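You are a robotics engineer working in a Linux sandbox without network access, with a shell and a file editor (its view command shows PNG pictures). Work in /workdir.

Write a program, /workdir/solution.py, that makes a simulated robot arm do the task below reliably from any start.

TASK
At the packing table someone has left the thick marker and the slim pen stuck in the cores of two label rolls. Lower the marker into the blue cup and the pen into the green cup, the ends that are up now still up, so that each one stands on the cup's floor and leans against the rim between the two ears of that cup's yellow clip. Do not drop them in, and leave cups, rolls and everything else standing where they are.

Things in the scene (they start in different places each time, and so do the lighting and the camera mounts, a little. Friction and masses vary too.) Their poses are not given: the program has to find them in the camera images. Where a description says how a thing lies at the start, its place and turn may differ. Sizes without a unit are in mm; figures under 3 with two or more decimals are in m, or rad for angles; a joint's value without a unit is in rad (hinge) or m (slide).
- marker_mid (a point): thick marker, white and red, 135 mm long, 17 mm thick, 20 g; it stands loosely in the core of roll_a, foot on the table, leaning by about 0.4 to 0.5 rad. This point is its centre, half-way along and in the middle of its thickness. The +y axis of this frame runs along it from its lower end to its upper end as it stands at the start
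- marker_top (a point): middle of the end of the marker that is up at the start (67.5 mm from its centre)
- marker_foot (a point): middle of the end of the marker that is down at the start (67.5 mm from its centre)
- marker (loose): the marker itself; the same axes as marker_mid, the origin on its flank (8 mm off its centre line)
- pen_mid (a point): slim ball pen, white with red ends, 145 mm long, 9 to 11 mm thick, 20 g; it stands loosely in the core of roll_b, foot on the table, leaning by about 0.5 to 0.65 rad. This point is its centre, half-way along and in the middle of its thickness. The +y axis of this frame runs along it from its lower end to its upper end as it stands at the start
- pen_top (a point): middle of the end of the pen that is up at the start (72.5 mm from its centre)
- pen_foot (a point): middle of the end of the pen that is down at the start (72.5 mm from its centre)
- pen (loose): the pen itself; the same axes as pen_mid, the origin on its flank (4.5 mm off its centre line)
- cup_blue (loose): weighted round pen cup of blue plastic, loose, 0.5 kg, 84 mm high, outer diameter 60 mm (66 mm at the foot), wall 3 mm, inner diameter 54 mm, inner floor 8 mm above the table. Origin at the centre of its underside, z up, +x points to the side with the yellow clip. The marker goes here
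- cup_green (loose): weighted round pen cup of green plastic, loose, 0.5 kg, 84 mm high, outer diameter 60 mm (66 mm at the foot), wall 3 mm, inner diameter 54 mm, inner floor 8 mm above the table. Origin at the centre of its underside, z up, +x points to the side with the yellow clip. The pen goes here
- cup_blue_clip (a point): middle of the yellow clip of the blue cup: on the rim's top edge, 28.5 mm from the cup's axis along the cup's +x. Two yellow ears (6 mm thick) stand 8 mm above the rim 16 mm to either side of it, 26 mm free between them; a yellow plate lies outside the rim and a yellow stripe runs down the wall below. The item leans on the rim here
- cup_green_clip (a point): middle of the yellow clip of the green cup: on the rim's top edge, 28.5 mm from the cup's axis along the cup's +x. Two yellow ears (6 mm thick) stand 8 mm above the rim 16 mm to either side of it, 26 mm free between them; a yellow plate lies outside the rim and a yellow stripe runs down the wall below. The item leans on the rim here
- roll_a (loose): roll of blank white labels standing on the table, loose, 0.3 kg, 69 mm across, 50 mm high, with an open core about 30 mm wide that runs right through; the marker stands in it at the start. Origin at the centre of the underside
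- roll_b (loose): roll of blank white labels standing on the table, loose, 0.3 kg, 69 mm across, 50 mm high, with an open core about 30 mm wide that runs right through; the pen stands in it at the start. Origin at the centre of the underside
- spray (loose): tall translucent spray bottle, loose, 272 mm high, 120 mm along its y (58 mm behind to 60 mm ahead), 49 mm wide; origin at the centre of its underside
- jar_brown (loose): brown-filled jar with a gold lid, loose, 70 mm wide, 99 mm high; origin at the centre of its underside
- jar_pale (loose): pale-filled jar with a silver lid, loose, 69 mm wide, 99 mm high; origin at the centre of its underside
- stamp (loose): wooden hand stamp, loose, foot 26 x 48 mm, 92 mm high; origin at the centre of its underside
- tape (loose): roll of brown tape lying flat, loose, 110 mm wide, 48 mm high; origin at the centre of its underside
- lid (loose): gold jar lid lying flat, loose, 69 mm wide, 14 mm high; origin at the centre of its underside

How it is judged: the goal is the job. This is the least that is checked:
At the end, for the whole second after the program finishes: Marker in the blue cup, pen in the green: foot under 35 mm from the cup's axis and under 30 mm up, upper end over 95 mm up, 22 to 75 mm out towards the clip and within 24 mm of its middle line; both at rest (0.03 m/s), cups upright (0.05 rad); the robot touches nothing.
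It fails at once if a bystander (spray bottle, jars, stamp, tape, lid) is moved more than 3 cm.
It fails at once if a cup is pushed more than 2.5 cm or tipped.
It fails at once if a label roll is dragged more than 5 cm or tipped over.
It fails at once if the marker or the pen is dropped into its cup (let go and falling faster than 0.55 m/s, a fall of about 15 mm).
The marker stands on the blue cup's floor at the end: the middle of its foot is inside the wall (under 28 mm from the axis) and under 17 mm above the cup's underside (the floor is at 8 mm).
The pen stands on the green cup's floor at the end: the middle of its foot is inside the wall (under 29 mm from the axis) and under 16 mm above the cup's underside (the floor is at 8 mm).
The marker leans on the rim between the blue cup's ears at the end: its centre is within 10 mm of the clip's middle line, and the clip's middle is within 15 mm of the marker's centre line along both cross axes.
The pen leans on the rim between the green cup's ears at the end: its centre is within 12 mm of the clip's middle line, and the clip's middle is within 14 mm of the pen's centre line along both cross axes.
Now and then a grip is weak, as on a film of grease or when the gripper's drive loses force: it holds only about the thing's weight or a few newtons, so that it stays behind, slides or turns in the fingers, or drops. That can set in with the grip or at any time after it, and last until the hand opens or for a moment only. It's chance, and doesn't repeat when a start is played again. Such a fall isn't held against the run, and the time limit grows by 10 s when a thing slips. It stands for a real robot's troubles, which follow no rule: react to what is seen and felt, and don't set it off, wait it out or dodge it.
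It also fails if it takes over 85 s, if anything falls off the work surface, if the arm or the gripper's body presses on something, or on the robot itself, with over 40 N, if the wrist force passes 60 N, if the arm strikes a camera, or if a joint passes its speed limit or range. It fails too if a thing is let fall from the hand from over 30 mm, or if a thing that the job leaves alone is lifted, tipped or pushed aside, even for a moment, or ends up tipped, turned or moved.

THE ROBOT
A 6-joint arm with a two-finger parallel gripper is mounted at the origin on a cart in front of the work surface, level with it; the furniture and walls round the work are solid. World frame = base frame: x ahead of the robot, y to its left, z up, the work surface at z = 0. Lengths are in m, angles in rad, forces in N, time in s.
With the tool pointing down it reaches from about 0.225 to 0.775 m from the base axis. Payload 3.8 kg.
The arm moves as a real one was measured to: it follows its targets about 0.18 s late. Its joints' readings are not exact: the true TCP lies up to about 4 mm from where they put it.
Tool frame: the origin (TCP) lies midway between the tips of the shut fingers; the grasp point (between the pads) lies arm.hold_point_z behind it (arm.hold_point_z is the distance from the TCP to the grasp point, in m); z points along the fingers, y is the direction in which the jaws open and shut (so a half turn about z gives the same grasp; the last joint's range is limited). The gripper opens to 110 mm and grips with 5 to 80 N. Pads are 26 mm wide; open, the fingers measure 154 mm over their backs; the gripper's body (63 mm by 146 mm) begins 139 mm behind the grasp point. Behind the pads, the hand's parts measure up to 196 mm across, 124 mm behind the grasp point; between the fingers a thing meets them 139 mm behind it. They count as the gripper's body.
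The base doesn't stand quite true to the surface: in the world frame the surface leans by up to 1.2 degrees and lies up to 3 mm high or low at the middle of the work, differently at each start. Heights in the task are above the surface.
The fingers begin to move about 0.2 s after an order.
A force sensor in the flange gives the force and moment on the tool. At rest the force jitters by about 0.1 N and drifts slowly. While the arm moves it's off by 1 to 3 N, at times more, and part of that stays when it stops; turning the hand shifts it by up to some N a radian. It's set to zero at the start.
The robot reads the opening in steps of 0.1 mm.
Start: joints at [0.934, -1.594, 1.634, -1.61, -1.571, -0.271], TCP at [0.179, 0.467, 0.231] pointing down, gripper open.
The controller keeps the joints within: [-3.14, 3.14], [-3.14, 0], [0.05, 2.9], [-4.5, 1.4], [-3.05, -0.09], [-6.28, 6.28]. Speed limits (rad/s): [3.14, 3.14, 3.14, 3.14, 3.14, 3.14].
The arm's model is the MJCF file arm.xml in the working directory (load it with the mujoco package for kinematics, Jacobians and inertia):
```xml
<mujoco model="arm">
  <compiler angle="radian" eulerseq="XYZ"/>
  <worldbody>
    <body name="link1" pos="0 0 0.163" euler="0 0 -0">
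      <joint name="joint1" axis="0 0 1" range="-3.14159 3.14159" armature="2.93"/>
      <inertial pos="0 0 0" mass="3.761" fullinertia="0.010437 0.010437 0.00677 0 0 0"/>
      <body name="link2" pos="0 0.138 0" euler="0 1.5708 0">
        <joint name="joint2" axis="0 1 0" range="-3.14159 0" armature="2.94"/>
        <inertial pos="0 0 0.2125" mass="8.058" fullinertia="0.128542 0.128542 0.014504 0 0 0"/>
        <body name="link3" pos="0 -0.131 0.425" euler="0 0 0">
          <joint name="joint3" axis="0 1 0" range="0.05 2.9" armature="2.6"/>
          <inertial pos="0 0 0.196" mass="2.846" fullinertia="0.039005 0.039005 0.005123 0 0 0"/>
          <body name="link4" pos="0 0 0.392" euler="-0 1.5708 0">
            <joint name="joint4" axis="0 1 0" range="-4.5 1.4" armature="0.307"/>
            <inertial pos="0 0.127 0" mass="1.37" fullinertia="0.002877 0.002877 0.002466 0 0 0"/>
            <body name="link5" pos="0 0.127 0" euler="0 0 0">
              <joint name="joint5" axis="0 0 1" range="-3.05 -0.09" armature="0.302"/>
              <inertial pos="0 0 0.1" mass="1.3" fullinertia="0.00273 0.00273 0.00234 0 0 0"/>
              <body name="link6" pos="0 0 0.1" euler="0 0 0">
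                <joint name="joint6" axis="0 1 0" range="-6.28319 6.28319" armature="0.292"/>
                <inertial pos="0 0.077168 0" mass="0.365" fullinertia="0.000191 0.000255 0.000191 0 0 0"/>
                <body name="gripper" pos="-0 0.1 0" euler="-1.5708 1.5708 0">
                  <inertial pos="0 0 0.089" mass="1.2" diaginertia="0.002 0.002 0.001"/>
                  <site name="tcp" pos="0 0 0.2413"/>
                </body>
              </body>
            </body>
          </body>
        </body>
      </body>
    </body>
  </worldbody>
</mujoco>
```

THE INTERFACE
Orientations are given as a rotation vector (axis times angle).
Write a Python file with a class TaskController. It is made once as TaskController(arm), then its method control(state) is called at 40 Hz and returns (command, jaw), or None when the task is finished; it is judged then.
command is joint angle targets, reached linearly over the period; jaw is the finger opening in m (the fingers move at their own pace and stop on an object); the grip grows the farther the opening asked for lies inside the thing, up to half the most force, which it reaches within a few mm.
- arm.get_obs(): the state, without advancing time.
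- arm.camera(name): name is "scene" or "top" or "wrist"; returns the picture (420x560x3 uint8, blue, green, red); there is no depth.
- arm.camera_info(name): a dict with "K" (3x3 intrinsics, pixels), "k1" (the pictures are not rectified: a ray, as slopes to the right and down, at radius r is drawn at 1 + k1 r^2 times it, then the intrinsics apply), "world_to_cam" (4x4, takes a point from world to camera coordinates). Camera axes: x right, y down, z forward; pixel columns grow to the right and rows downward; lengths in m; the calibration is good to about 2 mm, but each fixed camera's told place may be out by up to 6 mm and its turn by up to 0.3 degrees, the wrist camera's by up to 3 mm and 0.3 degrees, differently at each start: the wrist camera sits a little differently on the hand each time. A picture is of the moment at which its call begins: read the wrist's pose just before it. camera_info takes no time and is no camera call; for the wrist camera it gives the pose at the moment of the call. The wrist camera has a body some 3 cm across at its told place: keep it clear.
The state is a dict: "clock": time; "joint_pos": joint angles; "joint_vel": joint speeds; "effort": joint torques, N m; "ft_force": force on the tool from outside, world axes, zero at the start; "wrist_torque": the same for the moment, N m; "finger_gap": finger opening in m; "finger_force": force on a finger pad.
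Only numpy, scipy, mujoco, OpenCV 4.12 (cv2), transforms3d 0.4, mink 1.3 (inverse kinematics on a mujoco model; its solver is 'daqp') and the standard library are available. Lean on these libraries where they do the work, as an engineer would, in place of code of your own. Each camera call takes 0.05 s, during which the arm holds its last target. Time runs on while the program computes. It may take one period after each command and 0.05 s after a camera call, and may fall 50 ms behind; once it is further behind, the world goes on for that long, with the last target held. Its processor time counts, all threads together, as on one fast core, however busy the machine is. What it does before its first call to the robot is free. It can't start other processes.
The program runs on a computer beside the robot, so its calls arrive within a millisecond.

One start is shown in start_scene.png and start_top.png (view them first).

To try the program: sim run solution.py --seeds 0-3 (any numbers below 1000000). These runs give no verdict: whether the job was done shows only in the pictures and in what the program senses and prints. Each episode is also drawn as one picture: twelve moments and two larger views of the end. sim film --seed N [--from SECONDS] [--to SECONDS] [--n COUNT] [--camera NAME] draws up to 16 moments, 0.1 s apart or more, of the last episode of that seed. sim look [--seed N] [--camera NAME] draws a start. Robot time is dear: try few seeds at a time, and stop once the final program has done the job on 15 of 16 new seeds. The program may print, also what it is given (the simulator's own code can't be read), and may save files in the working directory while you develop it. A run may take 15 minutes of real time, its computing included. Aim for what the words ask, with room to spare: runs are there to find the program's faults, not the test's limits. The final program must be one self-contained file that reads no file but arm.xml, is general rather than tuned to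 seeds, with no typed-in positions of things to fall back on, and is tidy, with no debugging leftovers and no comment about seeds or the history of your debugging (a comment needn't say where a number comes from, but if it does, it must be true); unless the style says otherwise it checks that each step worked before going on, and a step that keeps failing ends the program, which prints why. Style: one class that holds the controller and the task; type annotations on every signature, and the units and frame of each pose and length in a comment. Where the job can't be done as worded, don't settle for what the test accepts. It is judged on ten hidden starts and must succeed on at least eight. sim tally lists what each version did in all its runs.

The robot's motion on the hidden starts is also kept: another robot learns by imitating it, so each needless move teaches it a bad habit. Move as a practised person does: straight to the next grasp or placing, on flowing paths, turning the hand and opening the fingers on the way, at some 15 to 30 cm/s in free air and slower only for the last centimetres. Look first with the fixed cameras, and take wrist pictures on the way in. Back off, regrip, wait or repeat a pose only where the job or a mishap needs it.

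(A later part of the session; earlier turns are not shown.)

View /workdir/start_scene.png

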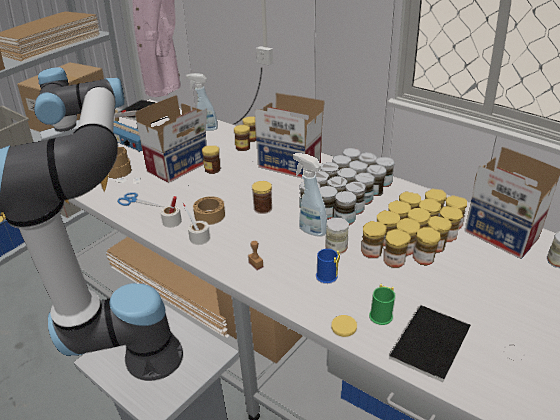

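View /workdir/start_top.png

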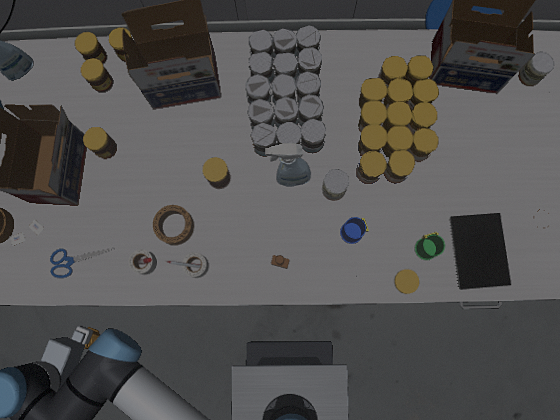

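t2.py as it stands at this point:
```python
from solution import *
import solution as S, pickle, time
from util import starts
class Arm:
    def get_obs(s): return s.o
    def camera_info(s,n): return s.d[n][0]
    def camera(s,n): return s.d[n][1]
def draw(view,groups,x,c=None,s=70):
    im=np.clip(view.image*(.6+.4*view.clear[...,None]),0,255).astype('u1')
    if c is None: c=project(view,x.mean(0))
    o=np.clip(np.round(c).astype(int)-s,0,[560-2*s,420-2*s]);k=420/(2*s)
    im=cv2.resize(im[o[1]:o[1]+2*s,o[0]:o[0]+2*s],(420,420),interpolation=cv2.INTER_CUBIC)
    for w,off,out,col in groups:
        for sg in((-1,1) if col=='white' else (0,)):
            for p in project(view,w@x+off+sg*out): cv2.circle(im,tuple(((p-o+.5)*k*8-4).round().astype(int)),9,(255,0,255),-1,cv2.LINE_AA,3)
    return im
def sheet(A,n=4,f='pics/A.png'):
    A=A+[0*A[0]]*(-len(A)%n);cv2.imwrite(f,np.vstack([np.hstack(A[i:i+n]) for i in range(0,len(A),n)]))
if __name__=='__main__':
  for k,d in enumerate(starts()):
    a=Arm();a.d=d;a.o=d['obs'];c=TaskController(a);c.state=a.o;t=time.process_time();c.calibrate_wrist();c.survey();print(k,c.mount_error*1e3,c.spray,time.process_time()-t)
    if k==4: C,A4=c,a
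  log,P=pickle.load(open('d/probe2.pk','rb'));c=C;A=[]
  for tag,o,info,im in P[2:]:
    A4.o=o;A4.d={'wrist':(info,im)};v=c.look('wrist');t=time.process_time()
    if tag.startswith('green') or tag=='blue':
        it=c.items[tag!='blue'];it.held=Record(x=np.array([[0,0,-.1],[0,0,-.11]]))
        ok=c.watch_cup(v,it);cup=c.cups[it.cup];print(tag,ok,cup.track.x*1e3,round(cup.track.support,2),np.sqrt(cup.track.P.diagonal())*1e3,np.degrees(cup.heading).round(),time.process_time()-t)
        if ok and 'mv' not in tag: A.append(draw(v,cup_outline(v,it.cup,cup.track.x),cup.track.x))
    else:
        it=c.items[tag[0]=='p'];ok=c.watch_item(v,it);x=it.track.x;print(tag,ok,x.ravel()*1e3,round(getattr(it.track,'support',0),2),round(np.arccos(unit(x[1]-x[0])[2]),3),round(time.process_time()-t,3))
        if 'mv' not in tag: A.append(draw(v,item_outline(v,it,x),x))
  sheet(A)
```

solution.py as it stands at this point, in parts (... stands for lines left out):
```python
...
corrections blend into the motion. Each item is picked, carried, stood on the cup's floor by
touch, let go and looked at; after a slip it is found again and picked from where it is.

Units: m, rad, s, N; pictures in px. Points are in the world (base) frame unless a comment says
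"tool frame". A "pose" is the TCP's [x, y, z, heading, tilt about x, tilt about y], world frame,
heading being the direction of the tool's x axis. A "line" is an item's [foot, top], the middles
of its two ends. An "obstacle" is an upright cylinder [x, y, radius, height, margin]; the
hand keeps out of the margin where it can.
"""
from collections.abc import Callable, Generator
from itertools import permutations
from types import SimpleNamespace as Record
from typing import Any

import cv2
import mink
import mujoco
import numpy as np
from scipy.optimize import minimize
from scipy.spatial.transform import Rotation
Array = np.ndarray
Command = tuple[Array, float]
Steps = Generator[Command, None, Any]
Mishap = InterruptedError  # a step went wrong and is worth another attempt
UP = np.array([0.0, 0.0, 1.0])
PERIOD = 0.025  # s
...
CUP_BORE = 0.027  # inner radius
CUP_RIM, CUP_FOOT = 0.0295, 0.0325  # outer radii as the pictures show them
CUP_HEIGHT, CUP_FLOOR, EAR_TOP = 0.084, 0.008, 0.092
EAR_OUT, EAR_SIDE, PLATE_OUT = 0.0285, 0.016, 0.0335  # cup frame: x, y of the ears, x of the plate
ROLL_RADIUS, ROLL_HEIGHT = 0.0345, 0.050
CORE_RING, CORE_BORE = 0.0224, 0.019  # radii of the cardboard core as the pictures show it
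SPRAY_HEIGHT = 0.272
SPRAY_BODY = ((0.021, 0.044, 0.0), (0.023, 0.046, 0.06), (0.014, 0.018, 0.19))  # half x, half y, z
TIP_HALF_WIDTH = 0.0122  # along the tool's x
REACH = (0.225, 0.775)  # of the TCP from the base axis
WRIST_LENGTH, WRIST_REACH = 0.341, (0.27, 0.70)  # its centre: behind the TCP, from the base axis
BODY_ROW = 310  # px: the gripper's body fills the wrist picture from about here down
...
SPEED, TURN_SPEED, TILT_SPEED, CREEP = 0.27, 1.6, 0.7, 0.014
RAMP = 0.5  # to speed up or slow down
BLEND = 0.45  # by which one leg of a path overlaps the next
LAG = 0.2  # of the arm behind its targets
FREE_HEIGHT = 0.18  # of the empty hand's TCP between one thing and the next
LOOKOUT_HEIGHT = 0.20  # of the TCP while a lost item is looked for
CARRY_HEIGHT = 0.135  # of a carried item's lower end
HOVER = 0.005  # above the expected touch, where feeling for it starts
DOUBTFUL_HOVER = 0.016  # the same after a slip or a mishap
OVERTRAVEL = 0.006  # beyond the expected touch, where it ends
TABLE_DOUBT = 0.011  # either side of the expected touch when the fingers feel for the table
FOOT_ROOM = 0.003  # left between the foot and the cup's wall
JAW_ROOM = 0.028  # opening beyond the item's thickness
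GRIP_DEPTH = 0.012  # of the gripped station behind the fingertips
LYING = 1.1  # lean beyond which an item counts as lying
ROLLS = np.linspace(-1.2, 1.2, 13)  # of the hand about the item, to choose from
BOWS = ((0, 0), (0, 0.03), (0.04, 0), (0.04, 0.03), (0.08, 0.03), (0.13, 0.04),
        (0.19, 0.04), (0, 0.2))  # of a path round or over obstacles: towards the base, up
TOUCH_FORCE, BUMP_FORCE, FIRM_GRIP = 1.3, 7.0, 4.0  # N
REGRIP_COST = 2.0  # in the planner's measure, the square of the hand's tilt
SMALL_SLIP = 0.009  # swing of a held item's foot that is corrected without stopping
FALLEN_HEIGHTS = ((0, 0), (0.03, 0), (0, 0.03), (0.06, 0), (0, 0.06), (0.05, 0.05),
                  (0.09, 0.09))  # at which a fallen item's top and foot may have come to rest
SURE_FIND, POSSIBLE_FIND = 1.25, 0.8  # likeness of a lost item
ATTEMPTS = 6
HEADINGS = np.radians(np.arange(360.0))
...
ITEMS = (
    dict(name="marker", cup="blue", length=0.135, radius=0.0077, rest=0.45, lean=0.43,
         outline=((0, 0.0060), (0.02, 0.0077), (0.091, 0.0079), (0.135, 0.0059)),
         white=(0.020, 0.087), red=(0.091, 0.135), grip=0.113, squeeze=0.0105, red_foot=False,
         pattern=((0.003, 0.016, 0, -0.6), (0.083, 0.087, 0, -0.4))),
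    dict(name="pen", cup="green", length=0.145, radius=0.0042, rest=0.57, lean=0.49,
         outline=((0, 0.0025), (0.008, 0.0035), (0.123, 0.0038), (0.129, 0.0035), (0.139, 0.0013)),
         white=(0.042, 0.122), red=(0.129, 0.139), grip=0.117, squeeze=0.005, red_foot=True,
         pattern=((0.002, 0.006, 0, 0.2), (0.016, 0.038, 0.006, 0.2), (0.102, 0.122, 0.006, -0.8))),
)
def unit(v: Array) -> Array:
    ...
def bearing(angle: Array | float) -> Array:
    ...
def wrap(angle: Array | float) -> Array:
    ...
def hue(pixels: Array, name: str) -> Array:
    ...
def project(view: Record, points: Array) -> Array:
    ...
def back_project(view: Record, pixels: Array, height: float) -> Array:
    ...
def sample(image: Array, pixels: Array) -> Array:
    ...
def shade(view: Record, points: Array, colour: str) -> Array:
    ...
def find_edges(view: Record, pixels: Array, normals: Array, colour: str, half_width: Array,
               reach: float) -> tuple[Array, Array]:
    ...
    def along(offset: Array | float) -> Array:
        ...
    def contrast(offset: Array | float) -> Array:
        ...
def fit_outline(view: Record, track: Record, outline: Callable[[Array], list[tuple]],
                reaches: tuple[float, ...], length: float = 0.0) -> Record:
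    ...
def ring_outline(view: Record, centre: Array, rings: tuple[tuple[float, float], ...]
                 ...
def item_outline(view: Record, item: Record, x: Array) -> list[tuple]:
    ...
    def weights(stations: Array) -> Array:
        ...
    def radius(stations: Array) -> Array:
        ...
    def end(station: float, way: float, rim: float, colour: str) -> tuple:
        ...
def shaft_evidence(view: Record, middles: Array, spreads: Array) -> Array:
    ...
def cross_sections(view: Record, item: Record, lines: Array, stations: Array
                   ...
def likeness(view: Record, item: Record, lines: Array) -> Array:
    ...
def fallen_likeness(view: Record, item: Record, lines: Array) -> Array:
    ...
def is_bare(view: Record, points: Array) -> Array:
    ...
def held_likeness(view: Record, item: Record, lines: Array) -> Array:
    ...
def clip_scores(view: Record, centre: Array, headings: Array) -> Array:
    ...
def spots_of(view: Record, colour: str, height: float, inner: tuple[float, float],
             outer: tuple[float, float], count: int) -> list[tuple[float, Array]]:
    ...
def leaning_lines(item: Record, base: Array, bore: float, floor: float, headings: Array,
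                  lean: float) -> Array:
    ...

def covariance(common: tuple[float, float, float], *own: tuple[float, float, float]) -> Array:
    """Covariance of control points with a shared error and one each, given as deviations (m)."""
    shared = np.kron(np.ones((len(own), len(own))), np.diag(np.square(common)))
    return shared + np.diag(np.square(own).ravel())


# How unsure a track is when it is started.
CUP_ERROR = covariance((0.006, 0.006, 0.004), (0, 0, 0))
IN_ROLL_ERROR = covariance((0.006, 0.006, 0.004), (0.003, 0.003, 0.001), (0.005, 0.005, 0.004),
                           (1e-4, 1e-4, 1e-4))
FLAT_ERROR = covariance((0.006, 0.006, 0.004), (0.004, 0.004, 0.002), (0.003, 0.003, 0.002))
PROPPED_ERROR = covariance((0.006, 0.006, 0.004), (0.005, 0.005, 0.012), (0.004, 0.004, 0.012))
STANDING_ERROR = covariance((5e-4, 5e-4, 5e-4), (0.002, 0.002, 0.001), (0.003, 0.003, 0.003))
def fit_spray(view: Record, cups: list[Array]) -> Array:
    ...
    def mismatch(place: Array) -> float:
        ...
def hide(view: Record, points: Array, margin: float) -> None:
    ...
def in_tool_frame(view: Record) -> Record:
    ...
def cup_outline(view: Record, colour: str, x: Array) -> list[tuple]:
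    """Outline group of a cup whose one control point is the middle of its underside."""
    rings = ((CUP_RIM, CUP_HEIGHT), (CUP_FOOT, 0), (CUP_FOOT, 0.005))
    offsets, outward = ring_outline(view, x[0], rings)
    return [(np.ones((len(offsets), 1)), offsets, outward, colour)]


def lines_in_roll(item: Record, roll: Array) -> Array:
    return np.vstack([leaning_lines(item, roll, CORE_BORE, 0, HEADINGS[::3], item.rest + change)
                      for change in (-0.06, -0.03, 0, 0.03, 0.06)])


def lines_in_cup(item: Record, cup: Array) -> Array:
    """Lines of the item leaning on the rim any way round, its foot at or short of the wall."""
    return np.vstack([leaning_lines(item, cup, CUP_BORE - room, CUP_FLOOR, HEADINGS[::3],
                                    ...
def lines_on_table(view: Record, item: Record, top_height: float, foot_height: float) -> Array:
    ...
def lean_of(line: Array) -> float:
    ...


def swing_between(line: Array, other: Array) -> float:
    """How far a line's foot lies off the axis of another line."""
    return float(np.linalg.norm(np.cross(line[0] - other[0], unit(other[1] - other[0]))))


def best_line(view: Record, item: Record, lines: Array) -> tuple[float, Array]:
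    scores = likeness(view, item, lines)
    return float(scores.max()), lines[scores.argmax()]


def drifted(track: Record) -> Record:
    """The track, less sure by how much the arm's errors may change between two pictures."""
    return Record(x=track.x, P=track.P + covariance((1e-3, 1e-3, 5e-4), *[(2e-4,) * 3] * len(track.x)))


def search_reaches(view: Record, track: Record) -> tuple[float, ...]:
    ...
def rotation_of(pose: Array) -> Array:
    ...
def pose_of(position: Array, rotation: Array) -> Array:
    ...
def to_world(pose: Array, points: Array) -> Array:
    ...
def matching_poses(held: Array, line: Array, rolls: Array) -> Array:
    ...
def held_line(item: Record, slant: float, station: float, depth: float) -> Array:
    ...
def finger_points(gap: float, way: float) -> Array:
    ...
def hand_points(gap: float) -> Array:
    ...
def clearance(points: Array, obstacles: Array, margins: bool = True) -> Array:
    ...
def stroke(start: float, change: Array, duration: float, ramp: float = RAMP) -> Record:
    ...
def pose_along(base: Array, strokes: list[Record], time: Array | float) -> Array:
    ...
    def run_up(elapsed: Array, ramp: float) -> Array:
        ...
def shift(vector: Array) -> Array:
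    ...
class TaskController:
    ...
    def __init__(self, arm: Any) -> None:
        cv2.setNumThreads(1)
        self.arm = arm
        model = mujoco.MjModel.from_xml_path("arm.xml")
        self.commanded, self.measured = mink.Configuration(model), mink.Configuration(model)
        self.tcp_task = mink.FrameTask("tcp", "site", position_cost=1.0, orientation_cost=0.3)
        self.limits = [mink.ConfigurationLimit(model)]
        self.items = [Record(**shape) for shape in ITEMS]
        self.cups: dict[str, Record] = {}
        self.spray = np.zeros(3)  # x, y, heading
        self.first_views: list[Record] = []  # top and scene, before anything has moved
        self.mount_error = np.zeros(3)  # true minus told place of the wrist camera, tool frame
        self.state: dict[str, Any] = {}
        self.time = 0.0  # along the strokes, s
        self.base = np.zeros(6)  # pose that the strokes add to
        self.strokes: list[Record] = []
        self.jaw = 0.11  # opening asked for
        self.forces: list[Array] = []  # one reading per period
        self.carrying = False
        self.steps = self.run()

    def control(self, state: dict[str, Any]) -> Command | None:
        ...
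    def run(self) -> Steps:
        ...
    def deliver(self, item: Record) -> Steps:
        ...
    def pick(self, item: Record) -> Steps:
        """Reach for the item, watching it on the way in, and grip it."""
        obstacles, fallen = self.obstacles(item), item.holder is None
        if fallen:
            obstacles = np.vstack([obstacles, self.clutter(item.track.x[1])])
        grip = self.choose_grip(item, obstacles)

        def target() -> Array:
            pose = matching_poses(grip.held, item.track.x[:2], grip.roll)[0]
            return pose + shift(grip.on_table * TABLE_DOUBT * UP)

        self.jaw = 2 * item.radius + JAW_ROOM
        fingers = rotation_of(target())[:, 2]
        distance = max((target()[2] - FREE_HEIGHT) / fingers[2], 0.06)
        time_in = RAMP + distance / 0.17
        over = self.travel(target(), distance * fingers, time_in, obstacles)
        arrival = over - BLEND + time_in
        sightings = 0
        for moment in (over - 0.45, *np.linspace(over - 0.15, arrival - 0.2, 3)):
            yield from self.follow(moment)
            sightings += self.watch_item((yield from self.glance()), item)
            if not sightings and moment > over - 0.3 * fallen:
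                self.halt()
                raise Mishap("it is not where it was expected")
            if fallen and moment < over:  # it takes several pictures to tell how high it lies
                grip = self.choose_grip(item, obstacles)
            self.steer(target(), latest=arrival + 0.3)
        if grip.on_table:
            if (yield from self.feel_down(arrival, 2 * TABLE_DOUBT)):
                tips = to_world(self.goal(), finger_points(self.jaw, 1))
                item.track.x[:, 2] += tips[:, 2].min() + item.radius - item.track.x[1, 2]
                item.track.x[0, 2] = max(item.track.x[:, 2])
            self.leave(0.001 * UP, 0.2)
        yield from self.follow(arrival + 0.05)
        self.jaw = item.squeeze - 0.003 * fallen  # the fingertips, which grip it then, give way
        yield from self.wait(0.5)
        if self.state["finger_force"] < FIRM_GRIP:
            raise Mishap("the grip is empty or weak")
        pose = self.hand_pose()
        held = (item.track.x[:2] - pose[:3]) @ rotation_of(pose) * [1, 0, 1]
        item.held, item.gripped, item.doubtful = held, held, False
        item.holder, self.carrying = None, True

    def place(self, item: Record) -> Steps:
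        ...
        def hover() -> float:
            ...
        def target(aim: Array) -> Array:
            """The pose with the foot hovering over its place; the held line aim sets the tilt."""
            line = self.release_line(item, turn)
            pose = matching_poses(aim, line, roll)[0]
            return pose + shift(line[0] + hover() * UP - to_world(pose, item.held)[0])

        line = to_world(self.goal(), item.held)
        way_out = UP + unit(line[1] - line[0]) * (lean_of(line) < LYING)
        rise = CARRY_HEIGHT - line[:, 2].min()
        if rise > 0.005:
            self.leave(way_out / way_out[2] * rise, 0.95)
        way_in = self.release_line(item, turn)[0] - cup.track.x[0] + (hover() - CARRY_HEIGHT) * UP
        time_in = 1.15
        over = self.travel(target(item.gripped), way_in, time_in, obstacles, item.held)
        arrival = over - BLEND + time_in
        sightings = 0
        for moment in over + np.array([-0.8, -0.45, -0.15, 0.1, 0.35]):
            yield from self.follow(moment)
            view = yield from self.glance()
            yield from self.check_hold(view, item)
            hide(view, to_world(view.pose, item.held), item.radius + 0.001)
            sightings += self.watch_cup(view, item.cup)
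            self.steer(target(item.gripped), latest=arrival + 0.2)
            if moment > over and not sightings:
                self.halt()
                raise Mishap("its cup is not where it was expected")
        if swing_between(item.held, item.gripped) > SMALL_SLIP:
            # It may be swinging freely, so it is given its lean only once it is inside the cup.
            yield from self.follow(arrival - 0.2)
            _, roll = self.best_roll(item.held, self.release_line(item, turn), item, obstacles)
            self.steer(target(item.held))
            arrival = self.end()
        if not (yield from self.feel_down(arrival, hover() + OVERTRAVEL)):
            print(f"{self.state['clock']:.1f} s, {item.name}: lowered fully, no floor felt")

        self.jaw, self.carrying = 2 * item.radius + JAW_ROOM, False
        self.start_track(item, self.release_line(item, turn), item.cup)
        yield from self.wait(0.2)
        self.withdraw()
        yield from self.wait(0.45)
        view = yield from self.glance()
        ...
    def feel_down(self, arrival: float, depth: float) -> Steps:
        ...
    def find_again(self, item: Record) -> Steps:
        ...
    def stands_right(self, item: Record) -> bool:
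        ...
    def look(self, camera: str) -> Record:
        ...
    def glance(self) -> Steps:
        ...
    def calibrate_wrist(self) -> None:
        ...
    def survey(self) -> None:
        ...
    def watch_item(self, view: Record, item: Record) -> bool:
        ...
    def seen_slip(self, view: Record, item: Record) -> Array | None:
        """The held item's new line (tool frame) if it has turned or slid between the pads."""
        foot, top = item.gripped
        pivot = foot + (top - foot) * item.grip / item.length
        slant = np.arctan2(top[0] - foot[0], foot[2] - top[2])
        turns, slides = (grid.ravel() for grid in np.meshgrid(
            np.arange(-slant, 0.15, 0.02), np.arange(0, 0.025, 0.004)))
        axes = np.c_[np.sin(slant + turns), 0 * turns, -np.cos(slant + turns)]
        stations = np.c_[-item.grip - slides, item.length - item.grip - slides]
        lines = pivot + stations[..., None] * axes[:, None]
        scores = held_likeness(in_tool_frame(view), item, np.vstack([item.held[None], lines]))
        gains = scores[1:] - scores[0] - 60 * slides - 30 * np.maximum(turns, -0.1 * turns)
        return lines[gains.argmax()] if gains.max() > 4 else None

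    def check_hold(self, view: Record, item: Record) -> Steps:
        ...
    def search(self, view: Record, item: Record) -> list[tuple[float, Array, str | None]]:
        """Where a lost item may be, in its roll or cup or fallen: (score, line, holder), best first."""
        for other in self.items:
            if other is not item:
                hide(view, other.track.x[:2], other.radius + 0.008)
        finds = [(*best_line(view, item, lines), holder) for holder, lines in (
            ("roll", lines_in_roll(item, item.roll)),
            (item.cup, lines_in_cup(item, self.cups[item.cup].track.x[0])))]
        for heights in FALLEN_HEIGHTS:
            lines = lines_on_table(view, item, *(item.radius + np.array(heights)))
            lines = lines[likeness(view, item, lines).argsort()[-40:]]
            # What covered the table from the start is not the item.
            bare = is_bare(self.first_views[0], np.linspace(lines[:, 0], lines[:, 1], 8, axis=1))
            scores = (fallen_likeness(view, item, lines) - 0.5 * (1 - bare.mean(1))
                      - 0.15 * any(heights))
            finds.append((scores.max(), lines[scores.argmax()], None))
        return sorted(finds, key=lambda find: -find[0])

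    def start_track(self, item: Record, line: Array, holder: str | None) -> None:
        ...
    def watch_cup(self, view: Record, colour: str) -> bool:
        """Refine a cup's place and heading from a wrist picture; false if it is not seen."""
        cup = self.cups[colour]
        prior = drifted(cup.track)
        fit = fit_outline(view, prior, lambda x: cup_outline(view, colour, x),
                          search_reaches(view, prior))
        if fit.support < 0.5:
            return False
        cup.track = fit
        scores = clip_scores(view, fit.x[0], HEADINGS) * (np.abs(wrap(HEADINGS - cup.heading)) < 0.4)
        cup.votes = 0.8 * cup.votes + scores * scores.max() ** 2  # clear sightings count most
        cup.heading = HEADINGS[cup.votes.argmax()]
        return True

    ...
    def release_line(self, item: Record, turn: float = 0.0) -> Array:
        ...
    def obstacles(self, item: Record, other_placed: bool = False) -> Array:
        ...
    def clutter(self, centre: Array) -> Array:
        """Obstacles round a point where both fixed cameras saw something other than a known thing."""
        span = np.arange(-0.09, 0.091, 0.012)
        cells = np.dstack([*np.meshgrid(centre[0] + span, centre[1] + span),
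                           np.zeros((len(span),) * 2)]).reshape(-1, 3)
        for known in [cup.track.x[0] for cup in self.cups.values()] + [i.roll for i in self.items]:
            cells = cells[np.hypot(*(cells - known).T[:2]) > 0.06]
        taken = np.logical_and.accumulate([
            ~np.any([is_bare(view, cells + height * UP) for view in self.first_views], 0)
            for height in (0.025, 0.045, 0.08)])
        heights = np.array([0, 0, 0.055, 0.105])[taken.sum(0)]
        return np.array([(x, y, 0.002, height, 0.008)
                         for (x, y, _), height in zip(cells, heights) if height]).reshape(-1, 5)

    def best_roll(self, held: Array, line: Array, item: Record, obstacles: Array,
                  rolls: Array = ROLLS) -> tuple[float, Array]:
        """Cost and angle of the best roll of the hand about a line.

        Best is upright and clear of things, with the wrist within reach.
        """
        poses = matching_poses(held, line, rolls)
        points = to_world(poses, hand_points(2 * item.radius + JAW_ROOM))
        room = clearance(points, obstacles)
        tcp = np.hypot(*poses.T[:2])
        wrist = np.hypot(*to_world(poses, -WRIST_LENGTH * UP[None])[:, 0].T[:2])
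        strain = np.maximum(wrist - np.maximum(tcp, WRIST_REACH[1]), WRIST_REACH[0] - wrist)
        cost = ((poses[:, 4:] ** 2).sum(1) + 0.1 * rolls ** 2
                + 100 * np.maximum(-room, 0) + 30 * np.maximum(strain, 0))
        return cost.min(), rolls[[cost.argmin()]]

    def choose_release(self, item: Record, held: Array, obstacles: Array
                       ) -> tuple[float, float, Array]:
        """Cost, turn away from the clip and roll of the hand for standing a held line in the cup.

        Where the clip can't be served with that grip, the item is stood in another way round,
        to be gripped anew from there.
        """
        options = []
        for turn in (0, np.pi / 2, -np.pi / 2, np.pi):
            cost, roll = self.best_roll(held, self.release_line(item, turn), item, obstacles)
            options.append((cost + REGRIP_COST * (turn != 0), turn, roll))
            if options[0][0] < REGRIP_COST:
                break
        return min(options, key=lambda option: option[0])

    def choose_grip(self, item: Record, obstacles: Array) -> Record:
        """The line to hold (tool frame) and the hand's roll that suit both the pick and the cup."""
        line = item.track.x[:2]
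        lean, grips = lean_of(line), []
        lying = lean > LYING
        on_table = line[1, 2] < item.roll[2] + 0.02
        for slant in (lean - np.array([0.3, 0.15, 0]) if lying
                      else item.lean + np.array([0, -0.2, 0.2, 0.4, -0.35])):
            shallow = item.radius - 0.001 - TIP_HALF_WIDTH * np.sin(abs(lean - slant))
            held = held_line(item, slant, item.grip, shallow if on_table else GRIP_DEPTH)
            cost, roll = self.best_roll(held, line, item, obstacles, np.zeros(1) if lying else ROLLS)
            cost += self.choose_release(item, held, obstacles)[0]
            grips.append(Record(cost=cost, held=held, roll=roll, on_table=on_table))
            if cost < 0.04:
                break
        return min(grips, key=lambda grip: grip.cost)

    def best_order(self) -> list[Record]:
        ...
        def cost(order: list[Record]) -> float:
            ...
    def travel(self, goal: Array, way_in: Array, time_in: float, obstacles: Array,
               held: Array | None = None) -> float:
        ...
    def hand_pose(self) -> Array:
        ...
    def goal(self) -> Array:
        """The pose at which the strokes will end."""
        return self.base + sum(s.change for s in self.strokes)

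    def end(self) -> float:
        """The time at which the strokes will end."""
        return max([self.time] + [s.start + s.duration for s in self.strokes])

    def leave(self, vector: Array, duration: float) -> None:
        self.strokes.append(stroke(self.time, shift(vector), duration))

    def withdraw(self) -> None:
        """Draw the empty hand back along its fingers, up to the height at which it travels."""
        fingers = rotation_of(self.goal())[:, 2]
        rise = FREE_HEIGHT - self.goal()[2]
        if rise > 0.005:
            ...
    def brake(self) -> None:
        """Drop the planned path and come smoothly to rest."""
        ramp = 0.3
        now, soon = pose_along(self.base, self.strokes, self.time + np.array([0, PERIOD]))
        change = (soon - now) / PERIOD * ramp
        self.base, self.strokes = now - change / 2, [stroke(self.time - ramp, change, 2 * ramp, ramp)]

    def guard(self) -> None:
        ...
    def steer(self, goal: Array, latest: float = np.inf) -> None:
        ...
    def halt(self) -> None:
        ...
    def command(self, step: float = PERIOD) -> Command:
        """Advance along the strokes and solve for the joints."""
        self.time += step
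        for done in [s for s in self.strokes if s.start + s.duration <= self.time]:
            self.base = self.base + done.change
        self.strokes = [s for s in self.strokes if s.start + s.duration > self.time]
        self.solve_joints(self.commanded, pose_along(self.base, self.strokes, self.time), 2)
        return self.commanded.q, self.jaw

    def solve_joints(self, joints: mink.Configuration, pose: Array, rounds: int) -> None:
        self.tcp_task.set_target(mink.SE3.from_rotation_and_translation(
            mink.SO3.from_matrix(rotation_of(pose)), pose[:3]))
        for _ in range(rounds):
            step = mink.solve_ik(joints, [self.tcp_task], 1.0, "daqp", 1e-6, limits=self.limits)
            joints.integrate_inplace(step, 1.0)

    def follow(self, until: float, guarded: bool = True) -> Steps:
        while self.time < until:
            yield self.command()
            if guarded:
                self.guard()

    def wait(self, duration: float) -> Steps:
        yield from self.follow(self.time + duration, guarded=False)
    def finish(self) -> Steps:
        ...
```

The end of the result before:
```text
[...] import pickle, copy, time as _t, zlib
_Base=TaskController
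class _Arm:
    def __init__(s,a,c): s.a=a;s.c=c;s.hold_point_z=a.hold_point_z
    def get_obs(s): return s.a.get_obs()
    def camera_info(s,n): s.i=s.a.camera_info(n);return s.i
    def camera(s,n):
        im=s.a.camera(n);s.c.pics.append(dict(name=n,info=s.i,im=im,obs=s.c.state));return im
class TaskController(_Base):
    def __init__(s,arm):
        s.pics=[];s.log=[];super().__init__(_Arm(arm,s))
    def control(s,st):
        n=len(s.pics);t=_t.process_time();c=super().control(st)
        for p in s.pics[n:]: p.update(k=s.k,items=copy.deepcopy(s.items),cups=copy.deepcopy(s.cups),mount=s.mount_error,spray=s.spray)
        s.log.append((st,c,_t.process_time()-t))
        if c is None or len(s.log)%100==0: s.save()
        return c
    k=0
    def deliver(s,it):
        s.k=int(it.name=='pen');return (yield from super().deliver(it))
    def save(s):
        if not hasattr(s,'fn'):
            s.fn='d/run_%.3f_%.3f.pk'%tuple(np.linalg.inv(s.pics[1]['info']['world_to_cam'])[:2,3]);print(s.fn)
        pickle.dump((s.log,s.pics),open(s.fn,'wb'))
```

```bash
cd /workdir && cp solution.py v9.py && cat > e.py <<'EOF'
exec(open('ed.py').read())
rep("OVERTRAVEL = 0.006 ","OVERTRAVEL = 0.010 ")
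rep("30 * np.maximum(turns, -0.1 * turns)","40 * np.abs(turns)")
rep("gains.max() > 4 else","gains.max() > 3 else")
rep("JAW_ROOM = 0.028  # opening beyond the item's thickness","JAW_OPEN = 0.040  # opening for picking and letting go")
s=s.replace("2 * item.radius + JAW_ROOM","JAW_OPEN")
rep("""    def best_roll(self, held: Array, line: Array, item: Record, obstacles: Array,
                  rolls: Array = ROLLS) -> tuple[float, Array]:""","""    def best_roll(self, held: Array, line: Array, obstacles: Array, rolls: Array = ROLLS
                  ) -> tuple[float, Array]:""")
rep("self.best_roll(item.held, self.release_line(item, turn), item, obstacles)","self.best_roll(item.held, self.release_line(item, turn), obstacles)")
rep("self.best_roll(held, self.release_line(item, turn), item, obstacles)","self.best_roll(held, self.release_line(item, turn), obstacles)")
rep("self.best_roll(held, line, item, obstacles,","self.best_roll(held, line, obstacles,")
rep("""    return Record(x=track.x, P=track.P + covariance((1e-3, 1e-3, 5e-4), *[(2e-4,) * 3] * len(track.x)))""",
"""    drift = covariance((1e-3, 1e-3, 5e-4), *[(2e-4, 2e-4, 2e-4)] * len(track.x))
    return Record(x=track.x, P=track.P + drift)""")
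rep("""        self.base, self.strokes = now - change / 2, [stroke(self.time - ramp, change, 2 * ramp, ramp)]""",
"""        self.base = now - change / 2
        self.strokes = [stroke(self.time - ramp, change, 2 * ramp, ramp)]""")
rep("""        scores = clip_scores(view, fit.x[0], HEADINGS) * (np.abs(wrap(HEADINGS - cup.heading)) < 0.4)""",
"""        near = np.abs(wrap(HEADINGS - cup.heading)) < 0.4
        scores = clip_scores(view, fit.x[0], HEADINGS) * near""")
rep('''"""Where a lost item may be, in its roll or cup or fallen: (score, line, holder), best first."""''',
'''"""Where a lost item may be (roll, cup or fallen), as (score, line, holder), best first."""''')
rep('''"""Obstacles round a point where both fixed cameras saw something other than a known thing."""''',
'''"""Obstacles round a point, where both fixed cameras saw something that is not known."""''')
rep("""        self.items = [Record(**shape) for shape in ITEMS]
        self.cups: dict[str, Record] = {}
""","""        self.items = [Record(
            **shape,
            roll=None,  # middle of its roll's underside
            holder=None,  # what it stands in: "roll", its cup's colour or None
            track=None,  # of its line, and of its roll while it stands there
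            gripped=None,  # its line as it was gripped, tool frame
            held=None,  # its line as it was last seen in the hand, tool frame
            doubtful=False,  # whether it may have shifted in the hand
        ) for shape in ITEMS]
        self.cups: dict[str, Record] = {}  # by colour: track, clip's heading and votes for it
""")
rep("""hand keeps out of the margin where it can.
""","""hand keeps out of the margin where it can. A "view" is a picture with its camera's place (eye),
axes and intrinsics and a mask of what is clear of the robot. A "track" is an estimate of a
thing's control points (x) with their covariance (P).
""")
rep("""    def leave(self, vector: Array, duration: float) -> None:
""","""    def leave(self, vector: Array, duration: float) -> None:
        \"\"\"Start a straight move by a vector, on top of whatever is under way.\"\"\"
""")
rep("""    def follow(self, until: float, guarded: bool = True) -> Steps:
""","""    def follow(self, until: float, guarded: bool = True) -> Steps:
        \"\"\"Run along the strokes until a time.\"\"\"
""")
between("""    def solve_joints(""","""    def follow(""","")
rep("""        self.solve_joints(self.commanded, pose_along(self.base, self.strokes, self.time), 2)
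""","""        pose = pose_along(self.base, self.strokes, self.time)
        self.tcp_task.set_target(mink.SE3.from_rotation_and_translation(
            mink.SO3.from_matrix(rotation_of(pose)), pose[:3]))
        for _ in range(2):
            change = mink.solve_ik(self.commanded, [self.tcp_task], 1.0, "daqp", 1e-6,
                                   limits=self.limits)
            self.commanded.integrate_inplace(change, 1.0)
""")
rep("""def best_line(view: Record, item: Record, lines: Array) -> tuple[float, Array]:
""","""def best_line(view: Record, item: Record, lines: Array) -> tuple[float, Array]:
    \"\"\"The likeness and the line of the best of many lines.\"\"\"
""")
rep("""def lines_in_roll(item: Record, roll: Array) -> Array:
""","""def lines_in_roll(item: Record, roll: Array) -> Array:
    \"\"\"Lines of the item leaning any way round in the core of a roll that stands at a point.\"\"\"
""")
save()

# reorder the helpers into sections
import ast,re
src=open('solution.py').read(); L=src.split('\n'); t=ast.parse(src)
fn={n.name:'\n'.join(L[n.lineno-1:n.end_lineno]) for n in t.body if isinstance(n,ast.FunctionDef)}
first=min(n.lineno for n in t.body if isinstance(n,ast.FunctionDef))
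cls=[n for n in t.body if isinstance(n,ast.ClassDef)][0]
i=src.index("# How unsure a track"); j=src.index("\n\n\n",i); errs=src[i:j]
fn['ERR']=errs
secs=[("geometry","unit bearing wrap rotation_of pose_of to_world shift lean_of swing_between leaning_lines held_line matching_poses finger_points hand_points clearance"),
("strokes","stroke pose_along"),
("pictures","hue project back_project sample shade is_bare hide in_tool_frame"),
("following outlines","covariance ERR drifted search_reaches find_edges fit_outline ring_outline cup_outline item_outline"),
("finding things","spots_of clip_scores fit_spray lines_in_roll lines_in_cup lines_on_table shaft_evidence cross_sections likeness fallen_likeness held_likeness best_line")]
used=[n for _,x in secs for n in x.split()]; assert sorted(used)==sorted(fn),set(fn)^set(used)
out='\n'.join(L[:first-1])+'\n'
for name,x in secs:
    out+='# '+'-'*68+' '+name+'\n\n'+'\n\n\n'.join(fn[n] for n in x.split())+'\n\n\n'
out+='\n'.join(L[cls.lineno-1:])
open('solution.py','w').write(out)
EOF
python e.py && awk 'length>100{print FILENAME":"FNR": "length}' solution.py; grep -n "dbg\|seed\|JAW_ROOM" solution.py; python - <<'EOF'
import ast,re
src=open('/workdir/solution.py').read(); t=ast.parse(src)
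names=set()
for n in ast.walk(t):
    if isinstance(n,ast.FunctionDef):
        names.add(n.name)
        if n.returns is None or any(a.annotation is None and a.arg!='self' for a in n.args.args): print('annot',n.name)
for n in t.body:
    if isinstance(n,ast.Assign):
        for m in ast.walk(n.targets[0]):
            if isinstance(m,ast.Name): names.add(m.id)
for n in names:
    if len(re.findall(r'\b'+n+r'\b',src))<2: print('unused',n)
EOF
sed -n 90,112p solution.py; cat t8.py | head -50; python -c "import solution"
```

```text
unused __init__
         outline=((0, 0.0025), (0.008, 0.0035), (0.123, 0.0038), (0.129, 0.0035), (0.139, 0.0013)),
         white=(0.042, 0.122), red=(0.129, 0.139), grip=0.117, squeeze=0.005, red_foot=True,
         pattern=((0.002, 0.006, 0, 0.2), (0.016, 0.038, 0.006, 0.2), (0.102, 0.122, 0.006, -0.8))),
)


# -------------------------------------------------------------------- geometry

def unit(v: Array) -> Array:
    return v / (np.linalg.norm(v, axis=-1, keepdims=True) + 1e-12)


def bearing(angle: Array | float) -> Array:
    """Horizontal unit vectors at the given angles from the world's x axis."""
    return np.stack([np.cos(angle), np.sin(angle), np.zeros_like(angle)], -1)


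def wrap(angle: Array | float) -> Array:
    return (angle + np.pi) % (2 * np.pi) - np.pi


def rotation_of(pose: Array) -> Array:
    """Tool rotation matrices of one or many poses."""
from rv import *
import glob,copy
np.set_printoptions(precision=1,suppress=True,linewidth=190)
for f in sorted(glob.glob('d/run*')):
  log,pics,V,c=load(f);print(f)
  for p,v in zip(pics,V):
    if p['name']=='wrist' and p['obs']['finger_force']>1 and p['items'][p['k']].holder is None:
        k=p['k'];it=c.items[k];I=p['items'][k];h=I.gripped if hasattr(I,'gripped') else I.held.x;c.state=p['obs']
        ax=unit(h[1]-h[0]);piv=h[0]+ax*it.grip
        print('%.2f'%p['obs']['clock'],it.name[0],end=' ')
        for a,sl in((0,0),(.25,0),(.1,0),(0,.012)):
            g=piv+Rotation.from_rotvec([0,-a,0]).apply(h-piv+ax*sl);it.gripped=it.held=g;t=time.process_time();r=c.seen_slip(v,it);print(r if r is None else (r-h)[0]*1e3,end=' ')
        print(held_likeness(in_tool_frame(v),it,np.array([piv+Rotation.from_rotvec([0,a,0]).apply(h-piv) for a in np.r_[0,-.08:.09:.02]]))[1:])
```

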